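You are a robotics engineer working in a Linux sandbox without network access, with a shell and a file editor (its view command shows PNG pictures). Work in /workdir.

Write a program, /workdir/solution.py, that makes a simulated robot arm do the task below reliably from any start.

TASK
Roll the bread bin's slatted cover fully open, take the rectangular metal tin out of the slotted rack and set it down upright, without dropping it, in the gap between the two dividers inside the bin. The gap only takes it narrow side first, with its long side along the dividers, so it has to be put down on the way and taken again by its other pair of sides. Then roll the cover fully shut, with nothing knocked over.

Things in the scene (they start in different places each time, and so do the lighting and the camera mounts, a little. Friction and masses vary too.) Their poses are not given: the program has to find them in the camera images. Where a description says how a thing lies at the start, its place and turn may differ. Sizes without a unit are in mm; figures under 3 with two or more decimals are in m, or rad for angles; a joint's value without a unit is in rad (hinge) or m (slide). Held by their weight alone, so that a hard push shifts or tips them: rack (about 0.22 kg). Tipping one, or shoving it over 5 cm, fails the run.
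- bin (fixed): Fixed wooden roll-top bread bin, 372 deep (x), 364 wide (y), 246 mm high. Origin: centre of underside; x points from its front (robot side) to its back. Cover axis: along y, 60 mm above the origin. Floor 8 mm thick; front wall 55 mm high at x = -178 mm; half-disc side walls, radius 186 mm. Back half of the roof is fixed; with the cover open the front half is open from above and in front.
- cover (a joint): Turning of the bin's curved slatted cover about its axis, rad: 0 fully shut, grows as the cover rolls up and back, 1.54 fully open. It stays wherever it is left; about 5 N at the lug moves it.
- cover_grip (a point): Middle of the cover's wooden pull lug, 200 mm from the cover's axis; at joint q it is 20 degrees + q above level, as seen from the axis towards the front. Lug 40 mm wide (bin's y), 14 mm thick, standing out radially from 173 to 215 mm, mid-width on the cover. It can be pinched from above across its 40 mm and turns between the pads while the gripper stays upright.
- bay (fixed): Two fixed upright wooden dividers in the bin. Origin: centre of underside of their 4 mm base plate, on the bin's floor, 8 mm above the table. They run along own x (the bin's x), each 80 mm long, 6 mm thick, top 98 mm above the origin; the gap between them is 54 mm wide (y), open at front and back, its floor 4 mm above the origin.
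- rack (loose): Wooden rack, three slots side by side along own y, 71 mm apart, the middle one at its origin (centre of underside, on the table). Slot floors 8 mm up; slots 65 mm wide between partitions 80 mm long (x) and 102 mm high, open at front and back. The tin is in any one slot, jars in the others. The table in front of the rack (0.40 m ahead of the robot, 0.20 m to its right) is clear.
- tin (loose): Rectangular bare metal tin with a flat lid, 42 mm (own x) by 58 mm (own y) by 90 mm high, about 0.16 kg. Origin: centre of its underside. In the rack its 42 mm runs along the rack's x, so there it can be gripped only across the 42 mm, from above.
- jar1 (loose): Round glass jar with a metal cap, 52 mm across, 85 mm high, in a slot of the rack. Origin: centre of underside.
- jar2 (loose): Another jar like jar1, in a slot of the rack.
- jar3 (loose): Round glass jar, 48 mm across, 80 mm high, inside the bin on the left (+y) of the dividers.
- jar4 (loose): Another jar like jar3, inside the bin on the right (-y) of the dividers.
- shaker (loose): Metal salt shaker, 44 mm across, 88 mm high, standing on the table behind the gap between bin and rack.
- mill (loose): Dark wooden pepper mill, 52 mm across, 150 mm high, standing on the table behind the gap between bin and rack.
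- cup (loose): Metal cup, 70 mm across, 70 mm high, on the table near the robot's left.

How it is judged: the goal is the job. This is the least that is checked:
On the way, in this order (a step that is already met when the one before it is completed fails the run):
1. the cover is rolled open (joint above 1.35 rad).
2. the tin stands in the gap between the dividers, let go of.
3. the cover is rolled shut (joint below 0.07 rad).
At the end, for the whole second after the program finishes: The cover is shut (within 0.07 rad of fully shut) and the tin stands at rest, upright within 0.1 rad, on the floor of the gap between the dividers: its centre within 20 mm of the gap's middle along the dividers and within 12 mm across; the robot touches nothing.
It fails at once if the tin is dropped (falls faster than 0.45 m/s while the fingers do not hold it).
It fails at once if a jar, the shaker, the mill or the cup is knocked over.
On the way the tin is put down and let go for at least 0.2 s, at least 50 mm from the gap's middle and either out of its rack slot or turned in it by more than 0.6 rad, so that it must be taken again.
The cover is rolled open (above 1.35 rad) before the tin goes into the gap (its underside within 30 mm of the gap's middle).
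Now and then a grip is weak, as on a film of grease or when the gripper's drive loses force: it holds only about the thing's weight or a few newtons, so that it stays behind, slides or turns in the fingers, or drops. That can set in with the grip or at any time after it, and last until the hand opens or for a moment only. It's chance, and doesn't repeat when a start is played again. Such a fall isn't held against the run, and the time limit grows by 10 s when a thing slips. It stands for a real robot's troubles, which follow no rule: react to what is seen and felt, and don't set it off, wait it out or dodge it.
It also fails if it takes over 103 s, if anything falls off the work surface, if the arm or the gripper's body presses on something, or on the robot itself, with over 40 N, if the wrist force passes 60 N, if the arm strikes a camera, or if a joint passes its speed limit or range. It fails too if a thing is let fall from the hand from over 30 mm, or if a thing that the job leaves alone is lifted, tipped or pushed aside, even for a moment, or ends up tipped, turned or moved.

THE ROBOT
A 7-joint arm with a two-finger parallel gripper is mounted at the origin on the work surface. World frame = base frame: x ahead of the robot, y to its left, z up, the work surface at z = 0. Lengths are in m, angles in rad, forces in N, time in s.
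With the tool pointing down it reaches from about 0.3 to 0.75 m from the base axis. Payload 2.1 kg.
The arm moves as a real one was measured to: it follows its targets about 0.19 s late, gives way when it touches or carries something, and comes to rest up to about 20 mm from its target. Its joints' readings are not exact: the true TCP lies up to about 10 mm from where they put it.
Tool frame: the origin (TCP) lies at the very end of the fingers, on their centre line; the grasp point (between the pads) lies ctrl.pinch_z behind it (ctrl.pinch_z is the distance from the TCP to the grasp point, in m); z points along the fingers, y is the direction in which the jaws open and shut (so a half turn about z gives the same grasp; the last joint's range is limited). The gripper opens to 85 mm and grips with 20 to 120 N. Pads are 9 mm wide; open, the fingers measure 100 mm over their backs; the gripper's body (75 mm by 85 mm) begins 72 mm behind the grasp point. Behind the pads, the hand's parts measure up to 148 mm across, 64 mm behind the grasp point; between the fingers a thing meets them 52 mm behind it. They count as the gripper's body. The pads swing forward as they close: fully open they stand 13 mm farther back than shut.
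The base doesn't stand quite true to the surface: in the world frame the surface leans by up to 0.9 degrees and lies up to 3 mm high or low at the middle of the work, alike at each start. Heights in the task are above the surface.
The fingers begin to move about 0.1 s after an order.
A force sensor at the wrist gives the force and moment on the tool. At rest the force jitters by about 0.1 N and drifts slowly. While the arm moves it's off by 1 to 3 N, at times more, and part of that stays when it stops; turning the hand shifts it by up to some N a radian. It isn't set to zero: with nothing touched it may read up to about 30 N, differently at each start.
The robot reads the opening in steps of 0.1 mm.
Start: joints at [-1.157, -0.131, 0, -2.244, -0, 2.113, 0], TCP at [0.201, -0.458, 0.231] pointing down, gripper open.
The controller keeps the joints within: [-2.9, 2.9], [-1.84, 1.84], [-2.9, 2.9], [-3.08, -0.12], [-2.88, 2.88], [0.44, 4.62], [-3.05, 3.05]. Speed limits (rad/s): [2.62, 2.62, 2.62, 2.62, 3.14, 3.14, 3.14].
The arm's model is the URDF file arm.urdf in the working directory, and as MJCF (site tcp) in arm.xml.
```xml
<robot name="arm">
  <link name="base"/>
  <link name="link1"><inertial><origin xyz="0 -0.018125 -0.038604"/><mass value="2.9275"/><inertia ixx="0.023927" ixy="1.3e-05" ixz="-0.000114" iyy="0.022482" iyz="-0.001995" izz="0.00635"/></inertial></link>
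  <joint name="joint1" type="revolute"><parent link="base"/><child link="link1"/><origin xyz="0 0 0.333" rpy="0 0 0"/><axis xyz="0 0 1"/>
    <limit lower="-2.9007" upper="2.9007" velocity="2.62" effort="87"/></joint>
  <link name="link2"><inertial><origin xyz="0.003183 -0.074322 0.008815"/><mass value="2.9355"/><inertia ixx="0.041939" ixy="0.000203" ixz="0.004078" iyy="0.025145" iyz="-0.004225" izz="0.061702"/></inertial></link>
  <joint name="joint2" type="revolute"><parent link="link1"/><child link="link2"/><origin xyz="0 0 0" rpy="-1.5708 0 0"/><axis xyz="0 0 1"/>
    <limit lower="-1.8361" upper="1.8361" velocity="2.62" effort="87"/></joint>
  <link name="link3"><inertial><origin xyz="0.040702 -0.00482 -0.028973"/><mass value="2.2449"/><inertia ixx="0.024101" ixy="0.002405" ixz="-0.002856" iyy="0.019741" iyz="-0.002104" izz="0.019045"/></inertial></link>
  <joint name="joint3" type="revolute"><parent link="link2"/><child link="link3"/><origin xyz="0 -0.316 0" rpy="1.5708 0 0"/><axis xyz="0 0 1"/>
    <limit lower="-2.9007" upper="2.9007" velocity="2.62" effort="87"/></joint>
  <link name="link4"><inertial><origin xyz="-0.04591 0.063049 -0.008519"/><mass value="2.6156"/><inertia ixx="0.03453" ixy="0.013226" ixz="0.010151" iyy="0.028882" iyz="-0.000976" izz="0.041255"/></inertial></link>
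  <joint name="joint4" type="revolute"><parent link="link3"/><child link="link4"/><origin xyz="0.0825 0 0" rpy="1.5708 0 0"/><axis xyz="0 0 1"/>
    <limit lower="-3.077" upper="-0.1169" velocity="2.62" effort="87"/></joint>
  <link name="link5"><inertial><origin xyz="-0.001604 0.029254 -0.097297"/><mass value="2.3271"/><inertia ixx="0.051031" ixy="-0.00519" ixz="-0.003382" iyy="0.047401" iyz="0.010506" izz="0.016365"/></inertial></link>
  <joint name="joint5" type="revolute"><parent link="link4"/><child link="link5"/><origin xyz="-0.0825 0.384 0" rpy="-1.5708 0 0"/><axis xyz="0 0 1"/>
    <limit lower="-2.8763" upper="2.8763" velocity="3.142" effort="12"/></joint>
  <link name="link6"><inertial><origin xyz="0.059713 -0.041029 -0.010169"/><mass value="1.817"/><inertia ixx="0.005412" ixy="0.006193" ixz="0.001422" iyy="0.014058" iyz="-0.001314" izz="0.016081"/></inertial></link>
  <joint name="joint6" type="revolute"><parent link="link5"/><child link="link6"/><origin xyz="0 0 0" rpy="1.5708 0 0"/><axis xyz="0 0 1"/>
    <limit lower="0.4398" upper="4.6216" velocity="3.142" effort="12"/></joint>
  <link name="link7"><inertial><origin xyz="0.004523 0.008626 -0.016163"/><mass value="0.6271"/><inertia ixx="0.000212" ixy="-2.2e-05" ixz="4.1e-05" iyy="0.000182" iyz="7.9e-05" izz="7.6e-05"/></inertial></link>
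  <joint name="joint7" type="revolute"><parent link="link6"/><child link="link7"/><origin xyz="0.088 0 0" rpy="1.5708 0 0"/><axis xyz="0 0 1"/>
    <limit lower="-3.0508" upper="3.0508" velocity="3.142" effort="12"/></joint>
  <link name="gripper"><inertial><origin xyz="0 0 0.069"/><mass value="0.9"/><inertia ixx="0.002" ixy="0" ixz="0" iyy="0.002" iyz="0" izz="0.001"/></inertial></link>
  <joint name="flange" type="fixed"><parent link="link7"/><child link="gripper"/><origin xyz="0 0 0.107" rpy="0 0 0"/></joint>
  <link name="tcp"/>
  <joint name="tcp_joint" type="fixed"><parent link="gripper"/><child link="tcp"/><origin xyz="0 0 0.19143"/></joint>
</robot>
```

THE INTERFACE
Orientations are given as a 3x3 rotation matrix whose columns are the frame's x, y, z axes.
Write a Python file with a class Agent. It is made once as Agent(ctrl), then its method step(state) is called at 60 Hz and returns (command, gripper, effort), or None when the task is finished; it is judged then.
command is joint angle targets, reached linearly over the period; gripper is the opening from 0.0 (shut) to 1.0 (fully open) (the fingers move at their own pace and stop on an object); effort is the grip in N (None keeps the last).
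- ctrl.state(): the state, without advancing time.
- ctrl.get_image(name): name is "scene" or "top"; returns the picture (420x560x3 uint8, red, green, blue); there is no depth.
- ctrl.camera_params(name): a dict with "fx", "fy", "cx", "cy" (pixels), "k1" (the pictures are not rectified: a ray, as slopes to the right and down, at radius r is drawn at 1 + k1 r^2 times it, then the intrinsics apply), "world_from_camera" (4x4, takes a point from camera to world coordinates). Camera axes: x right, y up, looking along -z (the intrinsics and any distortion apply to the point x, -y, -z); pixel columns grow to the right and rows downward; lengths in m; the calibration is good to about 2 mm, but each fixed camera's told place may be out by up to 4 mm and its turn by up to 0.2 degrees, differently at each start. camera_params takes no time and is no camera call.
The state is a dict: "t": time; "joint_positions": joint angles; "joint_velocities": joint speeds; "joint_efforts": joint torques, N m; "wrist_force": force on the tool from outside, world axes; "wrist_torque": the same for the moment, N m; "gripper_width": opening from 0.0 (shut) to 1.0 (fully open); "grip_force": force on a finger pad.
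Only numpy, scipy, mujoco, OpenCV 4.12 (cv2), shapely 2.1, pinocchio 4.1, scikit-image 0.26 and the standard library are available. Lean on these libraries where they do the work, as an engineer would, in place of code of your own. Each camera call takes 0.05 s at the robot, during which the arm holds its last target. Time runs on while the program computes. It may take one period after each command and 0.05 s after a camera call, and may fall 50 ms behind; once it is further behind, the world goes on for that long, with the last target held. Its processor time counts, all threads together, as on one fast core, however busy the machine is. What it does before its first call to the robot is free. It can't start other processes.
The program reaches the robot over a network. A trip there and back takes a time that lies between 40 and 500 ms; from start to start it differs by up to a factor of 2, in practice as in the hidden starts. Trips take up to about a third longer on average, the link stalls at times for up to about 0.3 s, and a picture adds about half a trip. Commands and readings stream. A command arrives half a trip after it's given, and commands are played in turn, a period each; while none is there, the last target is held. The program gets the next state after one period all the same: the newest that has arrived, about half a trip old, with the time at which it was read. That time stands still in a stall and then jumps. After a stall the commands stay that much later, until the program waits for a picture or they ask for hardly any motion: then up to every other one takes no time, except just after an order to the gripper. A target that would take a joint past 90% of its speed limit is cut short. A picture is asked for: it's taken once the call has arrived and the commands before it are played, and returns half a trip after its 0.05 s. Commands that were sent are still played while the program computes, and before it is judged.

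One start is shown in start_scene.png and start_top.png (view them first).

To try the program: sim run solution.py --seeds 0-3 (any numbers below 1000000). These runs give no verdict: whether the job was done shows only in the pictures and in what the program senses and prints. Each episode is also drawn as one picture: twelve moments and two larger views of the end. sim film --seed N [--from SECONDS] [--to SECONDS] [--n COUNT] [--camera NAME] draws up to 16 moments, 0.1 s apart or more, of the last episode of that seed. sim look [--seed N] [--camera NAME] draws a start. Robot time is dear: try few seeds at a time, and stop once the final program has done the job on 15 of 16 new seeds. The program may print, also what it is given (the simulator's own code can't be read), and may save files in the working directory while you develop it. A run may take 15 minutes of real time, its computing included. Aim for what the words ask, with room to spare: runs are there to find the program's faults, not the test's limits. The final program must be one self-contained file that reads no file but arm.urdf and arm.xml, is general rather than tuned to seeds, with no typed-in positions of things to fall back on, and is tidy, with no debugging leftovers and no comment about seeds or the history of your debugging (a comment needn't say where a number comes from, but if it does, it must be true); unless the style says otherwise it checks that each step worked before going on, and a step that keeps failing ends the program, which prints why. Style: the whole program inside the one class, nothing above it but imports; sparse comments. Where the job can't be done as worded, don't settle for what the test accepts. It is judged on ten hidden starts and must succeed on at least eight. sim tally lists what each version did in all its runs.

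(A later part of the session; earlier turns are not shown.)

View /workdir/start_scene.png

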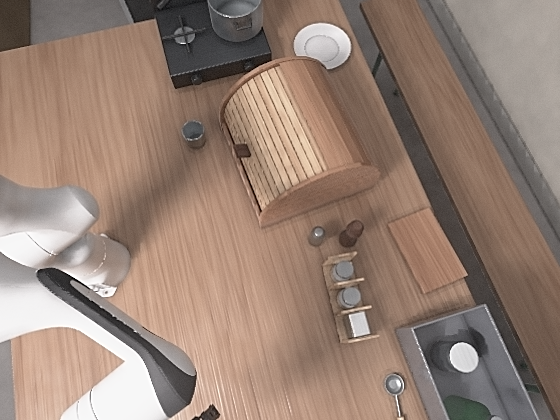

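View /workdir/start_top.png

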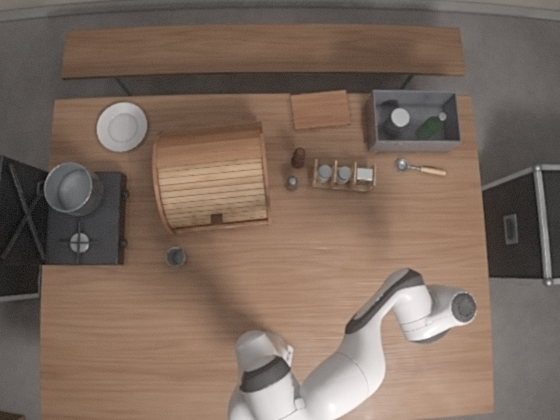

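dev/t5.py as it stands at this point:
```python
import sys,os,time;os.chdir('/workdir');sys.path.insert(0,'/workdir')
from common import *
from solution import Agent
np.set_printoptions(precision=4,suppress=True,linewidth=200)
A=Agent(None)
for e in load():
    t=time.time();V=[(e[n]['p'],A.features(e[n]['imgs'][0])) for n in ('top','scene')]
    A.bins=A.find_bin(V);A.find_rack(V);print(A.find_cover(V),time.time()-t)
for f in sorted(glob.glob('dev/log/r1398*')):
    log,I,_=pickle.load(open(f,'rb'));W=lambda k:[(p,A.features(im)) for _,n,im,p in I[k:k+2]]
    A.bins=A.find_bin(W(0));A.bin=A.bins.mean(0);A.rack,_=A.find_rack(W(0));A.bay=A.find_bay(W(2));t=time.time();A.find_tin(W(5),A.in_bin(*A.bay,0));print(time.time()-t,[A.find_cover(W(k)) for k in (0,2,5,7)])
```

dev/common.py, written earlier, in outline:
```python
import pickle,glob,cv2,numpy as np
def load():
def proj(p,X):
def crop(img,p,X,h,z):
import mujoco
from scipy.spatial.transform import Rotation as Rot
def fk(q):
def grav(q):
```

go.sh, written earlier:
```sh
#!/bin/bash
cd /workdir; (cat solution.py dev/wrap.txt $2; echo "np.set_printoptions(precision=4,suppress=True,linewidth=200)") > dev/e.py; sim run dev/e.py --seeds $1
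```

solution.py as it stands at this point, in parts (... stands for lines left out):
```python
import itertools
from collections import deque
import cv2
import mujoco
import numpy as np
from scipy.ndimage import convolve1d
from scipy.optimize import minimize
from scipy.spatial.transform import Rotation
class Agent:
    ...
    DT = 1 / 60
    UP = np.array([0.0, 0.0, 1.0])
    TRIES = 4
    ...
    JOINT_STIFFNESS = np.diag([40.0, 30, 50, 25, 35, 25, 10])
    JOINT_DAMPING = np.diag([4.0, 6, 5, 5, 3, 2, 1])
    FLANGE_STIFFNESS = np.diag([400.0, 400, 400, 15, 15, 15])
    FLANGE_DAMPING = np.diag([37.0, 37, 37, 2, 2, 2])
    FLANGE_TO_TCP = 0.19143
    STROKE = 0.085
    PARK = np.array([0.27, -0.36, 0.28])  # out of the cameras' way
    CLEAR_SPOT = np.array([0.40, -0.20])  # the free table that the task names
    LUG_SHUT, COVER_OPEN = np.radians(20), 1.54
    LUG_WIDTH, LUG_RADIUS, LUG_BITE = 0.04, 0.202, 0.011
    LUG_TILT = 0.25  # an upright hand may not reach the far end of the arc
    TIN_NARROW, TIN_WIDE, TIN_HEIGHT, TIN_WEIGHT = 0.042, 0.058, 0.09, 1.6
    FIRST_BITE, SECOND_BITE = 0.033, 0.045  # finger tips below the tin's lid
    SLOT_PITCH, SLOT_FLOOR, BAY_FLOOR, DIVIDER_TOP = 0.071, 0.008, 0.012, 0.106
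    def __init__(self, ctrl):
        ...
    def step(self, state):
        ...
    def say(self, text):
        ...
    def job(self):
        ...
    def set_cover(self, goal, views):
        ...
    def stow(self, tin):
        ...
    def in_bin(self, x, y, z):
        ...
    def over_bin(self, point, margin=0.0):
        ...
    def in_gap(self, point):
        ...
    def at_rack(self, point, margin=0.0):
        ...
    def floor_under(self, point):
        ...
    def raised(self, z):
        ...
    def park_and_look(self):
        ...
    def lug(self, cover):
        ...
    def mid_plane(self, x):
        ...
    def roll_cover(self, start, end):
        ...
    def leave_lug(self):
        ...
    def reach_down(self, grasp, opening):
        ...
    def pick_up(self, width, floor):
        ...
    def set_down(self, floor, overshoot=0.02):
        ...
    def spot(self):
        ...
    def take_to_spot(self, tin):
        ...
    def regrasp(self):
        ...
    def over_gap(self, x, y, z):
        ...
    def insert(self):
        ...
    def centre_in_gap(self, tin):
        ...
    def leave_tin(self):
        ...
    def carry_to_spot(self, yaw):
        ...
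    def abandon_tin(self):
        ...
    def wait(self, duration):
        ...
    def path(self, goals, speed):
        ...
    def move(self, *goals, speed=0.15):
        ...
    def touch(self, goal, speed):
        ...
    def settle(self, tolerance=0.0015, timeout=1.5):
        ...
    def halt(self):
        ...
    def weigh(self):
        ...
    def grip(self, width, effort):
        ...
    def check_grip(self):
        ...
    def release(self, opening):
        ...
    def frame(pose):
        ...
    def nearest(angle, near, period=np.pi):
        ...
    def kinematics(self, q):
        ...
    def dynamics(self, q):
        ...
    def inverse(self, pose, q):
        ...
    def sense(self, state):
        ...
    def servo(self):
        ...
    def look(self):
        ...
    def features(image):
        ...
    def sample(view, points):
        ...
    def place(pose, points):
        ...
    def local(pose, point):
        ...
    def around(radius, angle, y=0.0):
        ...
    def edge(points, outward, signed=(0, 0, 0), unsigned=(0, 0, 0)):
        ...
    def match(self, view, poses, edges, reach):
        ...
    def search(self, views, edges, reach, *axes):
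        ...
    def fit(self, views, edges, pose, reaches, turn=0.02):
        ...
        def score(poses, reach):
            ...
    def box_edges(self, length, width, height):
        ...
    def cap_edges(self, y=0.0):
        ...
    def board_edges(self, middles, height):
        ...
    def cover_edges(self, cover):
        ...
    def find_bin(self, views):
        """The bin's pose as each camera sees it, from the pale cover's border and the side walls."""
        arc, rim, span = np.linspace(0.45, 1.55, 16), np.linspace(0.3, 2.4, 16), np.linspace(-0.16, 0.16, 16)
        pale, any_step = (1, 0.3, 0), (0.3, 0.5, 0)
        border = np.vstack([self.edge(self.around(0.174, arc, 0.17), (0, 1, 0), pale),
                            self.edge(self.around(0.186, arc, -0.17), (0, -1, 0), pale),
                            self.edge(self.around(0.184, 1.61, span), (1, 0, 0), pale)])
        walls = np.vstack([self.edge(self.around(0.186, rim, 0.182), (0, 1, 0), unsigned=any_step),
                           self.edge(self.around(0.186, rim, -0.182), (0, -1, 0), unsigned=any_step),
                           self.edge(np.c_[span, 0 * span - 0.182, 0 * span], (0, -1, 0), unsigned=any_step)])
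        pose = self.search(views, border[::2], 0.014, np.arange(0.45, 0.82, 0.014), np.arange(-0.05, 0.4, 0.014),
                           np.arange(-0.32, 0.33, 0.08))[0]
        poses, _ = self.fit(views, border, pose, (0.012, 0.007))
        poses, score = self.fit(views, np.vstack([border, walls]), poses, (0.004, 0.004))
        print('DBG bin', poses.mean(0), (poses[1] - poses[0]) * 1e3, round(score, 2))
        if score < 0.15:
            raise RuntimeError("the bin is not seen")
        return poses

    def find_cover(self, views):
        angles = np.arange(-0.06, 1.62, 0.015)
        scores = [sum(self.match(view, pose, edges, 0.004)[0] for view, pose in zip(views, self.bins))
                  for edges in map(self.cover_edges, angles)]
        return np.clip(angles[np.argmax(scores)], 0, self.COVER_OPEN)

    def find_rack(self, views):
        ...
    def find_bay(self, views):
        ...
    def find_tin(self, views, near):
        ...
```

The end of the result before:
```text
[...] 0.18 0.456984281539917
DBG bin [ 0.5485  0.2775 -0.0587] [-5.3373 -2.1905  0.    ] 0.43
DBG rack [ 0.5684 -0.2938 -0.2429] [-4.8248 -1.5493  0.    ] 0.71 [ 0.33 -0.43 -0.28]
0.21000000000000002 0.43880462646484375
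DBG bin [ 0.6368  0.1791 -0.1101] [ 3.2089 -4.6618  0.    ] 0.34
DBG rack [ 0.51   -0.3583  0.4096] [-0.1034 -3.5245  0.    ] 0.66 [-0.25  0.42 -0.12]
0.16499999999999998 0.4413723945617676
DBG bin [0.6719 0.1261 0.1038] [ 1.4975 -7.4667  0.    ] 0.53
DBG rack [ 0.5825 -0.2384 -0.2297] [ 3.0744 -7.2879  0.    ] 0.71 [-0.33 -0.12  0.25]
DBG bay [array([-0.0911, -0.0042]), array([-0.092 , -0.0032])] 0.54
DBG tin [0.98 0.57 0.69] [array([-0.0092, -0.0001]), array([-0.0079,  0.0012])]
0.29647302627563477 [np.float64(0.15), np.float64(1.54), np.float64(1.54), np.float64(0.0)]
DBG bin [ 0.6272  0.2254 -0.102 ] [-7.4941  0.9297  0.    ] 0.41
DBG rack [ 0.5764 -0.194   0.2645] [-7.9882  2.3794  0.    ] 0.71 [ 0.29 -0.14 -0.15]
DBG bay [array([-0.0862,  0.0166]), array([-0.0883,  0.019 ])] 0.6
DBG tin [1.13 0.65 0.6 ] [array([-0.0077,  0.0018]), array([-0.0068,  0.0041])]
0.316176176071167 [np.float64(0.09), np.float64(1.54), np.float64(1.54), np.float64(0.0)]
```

```bash
cd /workdir; python3 - <<'E'
s=open('solution.py').read()
s=s.replace('''        poses, _ = self.fit(views, border, pose, (0.012, 0.007))
        poses, score = self.fit(views, np.vstack([border, walls]), poses, (0.004, 0.004))
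''','''        poses, _ = self.fit(views, border, pose, (0.012,))
        poses[:, 2] = self.slat_yaw(views, poses)
        poses, _ = self.fit(views, border, poses, (0.008,), turn=0)
        poses, score = self.fit(views, np.vstack([border, walls]), poses, (0.004, 0.004), turn=0)
''')
s=s.replace('''    def find_cover(self''','''    def slat_yaw(self, views, poses):
        """The bin's yaw: the one at which the slats' joints add up most sharply along their length."""
        angles, span = np.meshgrid(np.arange(0.8, 1.5, 0.01), np.linspace(-0.14, 0.14, 20))
        points = self.around(0.174, angles, span).reshape(-1, 3)
        yaws, sharpness = poses[0, 2] + np.arange(-0.09, 0.09, 0.002), 0
        for view, pose in zip(views, poses):
            candidates = np.c_[np.tile(pose[:2], (len(yaws), 1)), yaws]
            profiles = self.sample(view, self.place(candidates, points))[..., 1].reshape(-1, *angles.shape).mean(axis=1)
            sharpness = sharpness + np.diff(profiles, axis=1).std(axis=1)
        return yaws[np.argmax(sharpness)]

    def find_cover(self''')
open('solution.py','w').write(s)
E
python3 dev/t5.py | grep -v rack
```

```text
DBG bin [ 0.6234  0.2251 -0.0971] [-15.0162   0.7127   0.    ] 0.39
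0.12 0.5067389011383057
DBG bin [ 0.6727  0.2115 -0.1193] [-5.6547 -1.4804  0.    ] 0.38
0.255 0.46671438217163086
DBG bin [0.589  0.1307 0.0222] [-1.4032  2.7113  0.    ] 0.44
0.26999999999999996 0.480222225189209
DBG bin [0.6716 0.1261 0.1071] [ 1.9407 -7.0979  0.    ] 0.53
0.15 0.47185730934143066
DBG bin [ 0.6464  0.1804 -0.0501] [-1.4591 -1.9885  0.    ] 0.47
0.15 0.4687235355377197
DBG bin [ 0.6629  0.2098 -0.0654] [ 0.85   -0.2352  0.    ] 0.4
0.07500000000000001 0.46067285537719727
DBG bin [ 0.6378  0.136  -0.0992] [-2.4336  4.5346  0.    ] 0.33
0.045 0.4864223003387451
DBG bin [ 0.5772  0.2268 -0.0276] [2.5555 4.8856 0.    ] 0.35
0.015 0.4637260437011719
DBG bin [0.6663 0.1921 0.0702] [ 1.0363 -3.4941  0.    ] 0.35
0.16499999999999998 0.4484107494354248
DBG bin [0.6341 0.1494 0.067 ] [-6.3615  3.5008  0.    ] 0.3
0.21000000000000002 0.4555974006652832
DBG bin [ 0.7059  0.148  -0.0859] [1.2241 3.3659 0.    ] 0.4
0.18 0.4531674385070801
DBG bin [ 0.6678  0.1319 -0.1108] [-1.5046 -1.7586  0.    ] 0.35
0.09 0.4725184440612793
DBG bin [0.6052 0.1139 0.0887] [ 1.1948 -0.3747  0.    ] 0.32
0.10499999999999998 0.44980835914611816
DBG bin [ 0.6679  0.139  -0.0759] [ 1.5026 -8.0208  0.    ] 0.25
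0.24 0.47555994987487793
DBG bin [ 0.5485  0.2777 -0.0577] [-5.4457 -2.1989  0.    ] 0.43
0.21000000000000002 0.4567427635192871
DBG bin [ 0.6369  0.1789 -0.111 ] [ 3.4399 -4.5948  0.    ] 0.34
0.16499999999999998 0.4564530849456787
DBG bin [0.6718 0.1261 0.106 ] [ 1.6213 -7.4054  0.    ] 0.53
DBG bay [array([-0.0902, -0.0041]), array([-0.0923, -0.0032])] 0.54
DBG tin [0.98 0.57 0.69] [array([-0.0094,  0.0001]), array([-0.0081,  0.0013])]
0.3000044822692871 [np.float64(0.15), np.float64(1.54), np.float64(1.54), np.float64(0.0)]
DBG bin [ 0.6238  0.2252 -0.0988] [-15.0623   0.4572   0.    ] 0.4
DBG bay [array([-0.0867,  0.0168]), array([-0.0854,  0.0201])] 0.6
DBG tin [1.13 0.65 0.6 ] [array([-0.0092,  0.0012]), array([-0.0009,  0.0049])]
0.3105921745300293 [np.float64(0.12), np.float64(1.5299999999999998), np.float64(1.54), np.float64(0.015)]
```

```bash
cd /workdir; cat > dev/t6.py <<'E'
import sys,os,time,io,contextlib;os.chdir('/workdir');sys.path.insert(0,'/workdir')
from common import *
from solution import Agent
import itertools
np.set_printoptions(precision=1,suppress=True,linewidth=200)
A=Agent(None);S=[]
for e in load():
  for k in (0,1):
    V=[(e[n]['p'],A.features(e[n]['imgs'][k])) for n in ('top','scene')]
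    o=io.StringIO()
    with contextlib.redirect_stdout(o): P=A.find_bin(V);A.find_rack(V)
    import re; r=np.array(re.findall(r'\[(.*?)\]',o.getvalue().split('\n')[1])[1].split(),float)[:2]
    S.append((V,P,r))
arc, rim, span = np.linspace(0.45, 1.55, 16), np.linspace(0.3, 2.4, 16), np.linspace(-0.16, 0.16, 16)
def mk(side,roof,anys,ends,ra=1.61):
    z=np.linspace(0.005,.1,8)
    return np.vstack([A.edge(A.around(0.174, arc, 0.17), (0, 1, 0), side),A.edge(A.around(0.186, arc, -0.17), (0, -1, 0), side),A.edge(A.around(0.184, ra, span), (1, 0, 0), roof),
    A.edge(A.around(0.186, rim, 0.182), (0, 1, 0), unsigned=anys),A.edge(A.around(0.186, rim, -0.182), (0, -1, 0), unsigned=anys),A.edge(np.c_[span, 0 * span - 0.182, 0 * span], (0, -1, 0), unsigned=anys)]+
    [A.edge(np.c_[0*z+s*.186,0*z-.182,z*.7],(s,0,0),unsigned=ends) for s in(-1,1)])
g=np.array(list(itertools.product(np.arange(-.012,.0121,.001),np.arange(-.012,.0121,.001),[0])))
a=(.3,.5,0);o=(0,0,0)
for name,E,reach in [('cur',mk((1,.3,0),(1,.3,0),a,o),.004),('hue roof',mk((1,.3,0),(2,0,0),a,o),.004),('hue all',mk((2,0,0),(2,0,0),a,o),.004),('+ends',mk((1,.3,0),(2,0,0),a,a),.004),('hue+ends',mk((2,0,0),(3,0,0),a,a),.004),('hue only',mk((2,0,0),(3,0,0),o,o),.005),('hue+ends 6',mk((2,0,0),(3,0,0),a,a),.006),('hue2',mk((2,.3,0),(3,0,0),(.5,.3,0),(.5,.3,0)),.005)]:
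    R=[];M=[]
    for V,P,r in S:
        m=P.mean(0); b=[g[A.match(v,m+g,E,reach).argmax()][:2]*1e3 for v in V]; R.append(b[1]-b[0]-r);M.append((b[0]+b[1])/2)
    R=np.array(R);print(name,R.mean(0),R.std(0),np.abs(R-R.mean(0)).max(0),np.mean(M,0),np.std(M,0))
E
python3 dev/t6.py
```

```text
cur [-0.2 -0.7] [2.5 1.9] [8.  4.3] [0. 0.] [1.  0.3]
hue roof [-1.  -0.6] [1.5 1.9] [4.2 4.3] [1.7 0.2] [1.3 0.4]
hue all [-0.6 -0.9] [1.6 1.4] [3.8 2.7] [1.6 0.2] [1.4 0.4]
+ends [-0.7 -0.7] [1.9 2.5] [3.9 7. ] [1.5 0.4] [1.5 0.7]
hue+ends [-0.7 -0.8] [1.5 1.6] [3.6 3.5] [1.3 0.2] [1.5 0.5]
hue only [-1.7 -1.1] [3.3 1.8] [10.7  3.9] [ 1.1 -0. ] [2.1 0.8]
hue+ends 6 [-0.6 -0.9] [1.6 1.7] [3.5 3.7] [1.3 0. ] [1.5 0.6]
hue2 [-0.6 -0.2] [1.6 1.9] [3.4 5.1] [1.5 0.2] [1.4 0.6]
```

```bash
cd /workdir; python3 - <<'E'
s=open('solution.py').read()
s=s.replace("pale, any_step = (1, 0.3, 0), (0.3, 0.5, 0)","pale, any_step = (2, 0, 0), (0.3, 0.5, 0)").replace("0.184, 1.61, span","0.184, 1.62, span")
s=s.replace('''        poses[:, 2] = self.slat_yaw(views, poses)
        poses, _ = self.fit(views, border, poses, (0.008,), turn=0)
        poses, score = self.fit(views, np.vstack([border, walls]), poses, (0.004, 0.004), turn=0)
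''','''        yaw, (x, y, _) = self.slat_yaw(views, poses), poses.mean(axis=0)
        outline, near = np.vstack([border, walls]), np.arange(-0.015, 0.0151, 0.001)
        poses = [self.search([view], outline, 0.004, x + near, y + near, [yaw])[0] for view in views]
        poses, score = self.fit(views, outline, poses, (0.004,), turn=0)
''')
open('solution.py','w').write(s)
E
python3 dev/t5.py | grep -v rack | grep DBG; dev/go.sh 3-10
```

```text
DBG bin [ 0.6264  0.2252 -0.0989] [-7.6161  0.8115  0.    ] 0.49
DBG bin [ 0.6724  0.2114 -0.1179] [-5.6761 -1.9186  0.    ] 0.39
DBG bin [0.5903 0.1308 0.0224] [-2.474   2.4891  0.    ] 0.53
DBG bin [0.671  0.126  0.1071] [ 2.98   -8.1356  0.    ] 0.7
DBG bin [ 0.6464  0.1806 -0.0506] [-1.0609 -3.2674  0.    ] 0.57
DBG bin [ 0.6643  0.2099 -0.0658] [-0.9018 -0.9948  0.    ] 0.48
DBG bin [ 0.6373  0.1365 -0.0985] [0.257  3.2135 0.    ] 0.42
DBG bin [ 0.5787  0.2271 -0.0267] [3.4528 4.2811 0.    ] 0.38
DBG bin [0.6669 0.1922 0.0689] [ 0.3267 -3.4708  0.    ] 0.39
DBG bin [0.6321 0.1494 0.0657] [-3.6803  3.0516  0.    ] 0.34
DBG bin [ 0.705   0.1482 -0.0861] [1.5438 2.4126 0.    ] 0.53
DBG bin [ 0.667   0.1317 -0.1117] [-1.1503 -2.1993  0.    ] 0.37
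DBG bin [0.6062 0.1141 0.0893] [ 0.1315 -0.6257  0.    ] 0.43
DBG bin [ 0.6685  0.1384 -0.075 ] [ 1.6554 -4.6433  0.    ] 0.37
DBG bin [ 0.548   0.2775 -0.0579] [-6.056  -3.3803  0.    ] 0.54
DBG bin [ 0.6396  0.179  -0.111 ] [ 2.7262 -4.0104  0.    ] 0.48
DBG bin [0.6711 0.1262 0.1062] [ 2.2281 -8.4277  0.    ] 0.71
DBG bay [array([-0.0902, -0.0047]), array([-0.0914, -0.0027])] 0.54
DBG tin [0.98 0.75 0.69] [array([-0.0087, -0.0006]), array([-0.0083,  0.0016])]
DBG bin [ 0.6264  0.2255 -0.0979] [-9.2265  0.1767  0.    ] 0.49
DBG bay [array([-0.0867,  0.0165]), array([-0.0865,  0.0198])] 0.6
DBG tin [1.13 0.65 0.6 ] [array([-0.0083,  0.0014]), array([-0.0058,  0.0045])]
seed 3: ran (65.3 s, 1.18 s of it while the program computed)
  peaks (forces smoothed over 0.04 s; joint_speed as a share of its limit): {'wrist_N': 14.58, 'joint_speed': 0.71}
  printed:
    DBG bin [0.5905 0.1309 0.0243] [-3.0153  2.9191  0.    ] 0.53
    DBG rack [ 0.4625 -0.2475 -0.2608] [-1.1528  3.3414  0.    ] 0.68 [ 0.32 -0.28 -0.29]
     15.9 s  cover seen at 1.54 rad, end stop felt
    DBG bay [array([-0.0923, -0.0032]), array([-0.0936, -0.0024])] 0.59
    DBG weight 1.37 73.0 0.0399
    DBG set down 0.0007
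    DBG weight 1.32 75.3 0.0563
    DBG set down 0.0008
    DBG tin [1.1  0.56 0.61] [array([-0.0034,  0.0017]), array([-0.0025,  0.0026])]
     47.7 s  tin seen upright, -3 mm along and 2 mm across from the gap's middle
     63.2 s  cover seen at 0.00 rad, end stop felt
     63.2 s  done
    log /workdir/dev/log/r14488726422.pkl
seed 4: ran (84.86 s, 1.23 s of it while the program computed)
  peaks (forces smoothed over 0.04 s; joint_speed as a share of its limit): {'wrist_N': 27.24, 'joint_speed': 0.72}
  printed:
    DBG bin [ 0.6372  0.1362 -0.0987] [0.7619 4.1469 0.    ] 0.42
    DBG rack [ 0.5913 -0.198  -0.0484] [0.331  3.7563 0.    ] 0.58 [-0.08  0.37 -0.09]
     17.0 s  cover seen at 1.54 rad, end stop felt
    DBG bay [array([-0.0873, -0.0084]), array([-0.0916, -0.0072])] 0.43
    DBG weight 1.60 18.5 0.0412
     23.0 s  weak hold on the tin (weight 1.6 N, grip 18 N), gripping anew
    DBG set down 0.0011
    DBG weight 1.35 72.7 0.0400
    DBG set down -0.0004
    DBG weight 1.24 75.6 0.0563
    DBG set down 0.0010
    DBG tin [1.08 0.49 0.52] [array([-0.0072,  0.0008]), array([-0.0078,  0.0018])]
     54.1 s  tin seen upright, -8 mm along and 1 mm across from the gap's middle
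     61.0 s  rolling the cover: it jams
     66.8 s  cover seen at 1.53 rad, end stop not felt
     82.7 s  cover seen at 0.00 rad, end stop felt
     82.7 s  done
    log /workdir/dev/log/r14510043429.pkl
seed 5: ran (67.83 s, 1.18 s of it while the program computed)
  peaks (forces smoothed over 0.04 s; joint_speed as a share of its limit): {'wrist_N': 15.99, 'joint_speed': 0.72}
  printed:
    DBG bin [ 0.6463  0.1808 -0.0498] [-1.0364 -3.342   0.    ] 0.56
    DBG rack [ 0.5287 -0.2001  0.0018] [ 0.4085 -1.5903  0.    ] 0.75 [-0.22 -0.23  0.26]
     16.4 s  cover seen at 1.54 rad, end stop felt
    DBG bay [array([-0.092 , -0.0086]), array([-0.0929, -0.0049])] 0.55
    DBG weight 1.81 73.2 0.0399
    DBG set down 0.0020
    DBG weight 1.47 75.7 0.0562
    DBG set down 0.0011
    DBG tin [1.08 0.62 0.65] [array([-0.0048, -0.0002]), array([-0.0055,  0.0035])]
     50.0 s  tin seen upright, -5 mm along and 2 mm across from the gap's middle
     61.3 s  rolling the cover: it slipped from the fingers
     65.9 s  cover seen at 0.01 rad, end stop not felt
     65.9 s  done
    log /workdir/dev/log/r14499202469.pkl
seed 6: ran (102.96 s, 1.33 s of it while the program computed)
  peaks (forces smoothed over 0.04 s; joint_speed as a share of its limit): {'wrist_N': 29.75, 'joint_speed': 0.74}
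  printed:
    DBG bin [ 0.5791  0.2269 -0.027 ] [1.273  4.3899 0.    ] 0.38
    DBG rack [ 0.5816 -0.2528  0.4639] [2.9766 4.495  0.    ] 0.59 [-0.27  0.25 -0.09]
     18.1 s  cover seen at 1.54 rad, end stop felt
    DBG bay [array([-0.0917,  0.0102]), array([-0.0902,  0.0122])] 0.39
    DBG weight 1.35 16.9 0.0414
     25.2 s  weak hold on the tin (weight 1.4 N, grip 17 N), gripping anew
    DBG set down 0.0016
    DBG weight 1.45 71.8 0.0400
    DBG set down -0.0011
    DBG weight 1.48 75.5 0.0563
    DBG set down 0.0015
    DBG tin [0.94 0.47 0.46] [array([-0.0066,  0.0013]), array([-0.0047,  0.0022])]
     58.3 s  tin seen upright, -6 mm along and 2 mm across from the gap's middle
     65.6 s  rolling the cover: it jams
     71.6 s  cover seen at 1.51 rad, end stop not felt
     78.8 s  rolling the cover: it jams
     84.3 s  cover seen at 1.48 rad, end stop not felt
    100.4 s  cover seen at 0.00 rad, end stop felt
    100.4 s  done
    log /workdir/dev/log/r14529261581.pkl
seed 7: ran (92.91 s, 1.32 s of it while the program computed)
  peaks (forces smoothed over 0.04 s; joint_speed as a share of its limit): {'wrist_N': 26.81, 'joint_speed': 0.71}
  printed:
    DBG bin [ 0.6644  0.2102 -0.0646] [-1.2696 -0.9251  0.    ] 0.48
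    DBG rack [ 0.542  -0.3692  0.2554] [-1.2865  2.0479  0.    ] 0.68 [-0.24  0.27 -0.12]
     17.5 s  cover seen at 1.51 rad, end stop felt
    DBG bay [array([-0.092 ,  0.0261]), array([-0.0923,  0.0286])] 0.44
    DBG weight 2.02 73.3 0.0400
    DBG set down 0.0006
    DBG weight 1.96 75.6 0.0563
    DBG set down 0.0014
    DBG tin [1.07 0.5  0.63] [array([-0.0069,  0.0007]), array([-0.0057,  0.0035])]
     51.7 s  tin seen upright, -6 mm along and 2 mm across from the gap's middle
     58.8 s  rolling the cover: it jams
     64.7 s  cover seen at 1.50 rad, end stop not felt
     73.0 s  rolling the cover: it slipped from the fingers
     77.8 s  cover seen at 0.71 rad, end stop not felt
     90.7 s  cover seen at 0.03 rad, end stop felt
     90.7 s  done
    log /workdir/dev/log/r14577158796.pkl
seed 8: ran (67.94 s, 1.18 s of it while the program computed)
  peaks (forces smoothed over 0.04 s; joint_speed as a share of its limit): {'wrist_N': 14.15, 'joint_speed': 0.71}
  printed:
    DBG bin [0.6664 0.1921 0.0694] [ 1.5777 -3.2921  0.    ] 0.39
    DBG rack [ 0.5361 -0.2987  0.065 ] [ 2.7633 -0.4883  0.    ] 0.72 [-0.22  0.32 -0.13]
     17.2 s  cover seen at 1.54 rad, end stop felt
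    DBG bay [array([-0.0896, -0.0083]), array([-0.0878, -0.006 ])] 0.41
    DBG weight 2.02 73.0 0.0399
    DBG set down 0.0006
    DBG weight 2.03 75.5 0.0563
    DBG set down 0.0012
    DBG tin [1.01 0.76 0.69] [array([-0.0009,  0.0009]), array([-0.0001,  0.003 ])]
     50.0 s  tin seen upright, -0 mm along and 2 mm across from the gap's middle
     66.0 s  cover seen at 0.01 rad, end stop felt
     66.0 s  done
    log /workdir/dev/log/r14561954704.pkl
seed 9: ran (53.42 s, 0.77 s of it while the program computed)
  peaks (forces smoothed over 0.04 s; joint_speed as a share of its limit): {'wrist_N': 13.29, 'joint_speed': 0.47}
  printed:
    DBG bin [0.6328 0.1492 0.0649] [-8.3942  2.5943  0.    ] 0.34
    DBG rack [ 0.4939 -0.3666  0.1154] [-6.991   2.2197  0.    ] 0.7 [-0.27 -0.34  0.32]
     16.2 s  cover seen at 1.45 rad, end stop felt
     22.3 s  rolling the cover: the fingers closed to 0 mm, not 40 mm
     27.8 s  cover seen at 1.45 rad, end stop not felt
     34.0 s  rolling the cover: the fingers closed to 0 mm, not 40 mm
     39.6 s  cover seen at 1.45 rad, end stop not felt
     45.8 s  rolling the cover: the fingers closed to 0 mm, not 40 mm
     51.3 s  cover seen at 1.45 rad, end stop not felt
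     51.3 s  giving up: the cover does not reach its end
    log /workdir/dev/log/r14556282994.pkl
seed 10: ran (70.88 s, 1.16 s of it while the program computed)
  peaks (forces smoothed over 0.04 s; joint_speed as a share of its limit): {'wrist_N': 15.15, 'joint_speed': 0.71}
  printed:
    DBG bin [ 0.7051  0.1481 -0.0859] [2.3217 2.2944 0.    ] 0.53
    DBG rack [ 0.5045 -0.262   0.3964] [2.9463 2.4499 0.    ] 0.74 [-0.28  0.31 -0.31]
     16.9 s  cover seen at 1.54 rad, end stop felt
    DBG bay [array([-0.0909, -0.0252]), array([-0.0917, -0.0231])] 0.43
    DBG weight 1.63 72.9 0.0399
    DBG set down 0.0005
    DBG weight 1.59 75.4 0.0563
    DBG set down 0.0009
    DBG tin [1.07 0.54 0.63] [array([-0.0039,  0.0012]), array([-0.0035,  0.0031])]
     52.3 s  tin seen upright, -4 mm along and 2 mm across from the gap's middle
     68.8 s  cover seen at 0.00 rad, end stop felt
     68.8 s  done
    log /workdir/dev/log/r14599233593.pkl
seed 3 drawn, picture: /workdir/pics/film_30_3.png
seed 4 drawn, picture: /workdir/pics/film_30_4.png
seed 5 drawn, picture: /workdir/pics/film_30_5.png
seed 6 drawn, picture: /workdir/pics/film_30_6.png
seed 7 drawn, picture: /workdir/pics/film_30_7.png
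seed 8 drawn, picture: /workdir/pics/film_30_8.png
seed 9 drawn, picture: /workdir/pics/film_30_9.png
seed 10 drawn, picture: /workdir/pics/film_30_10.png
8 run
```

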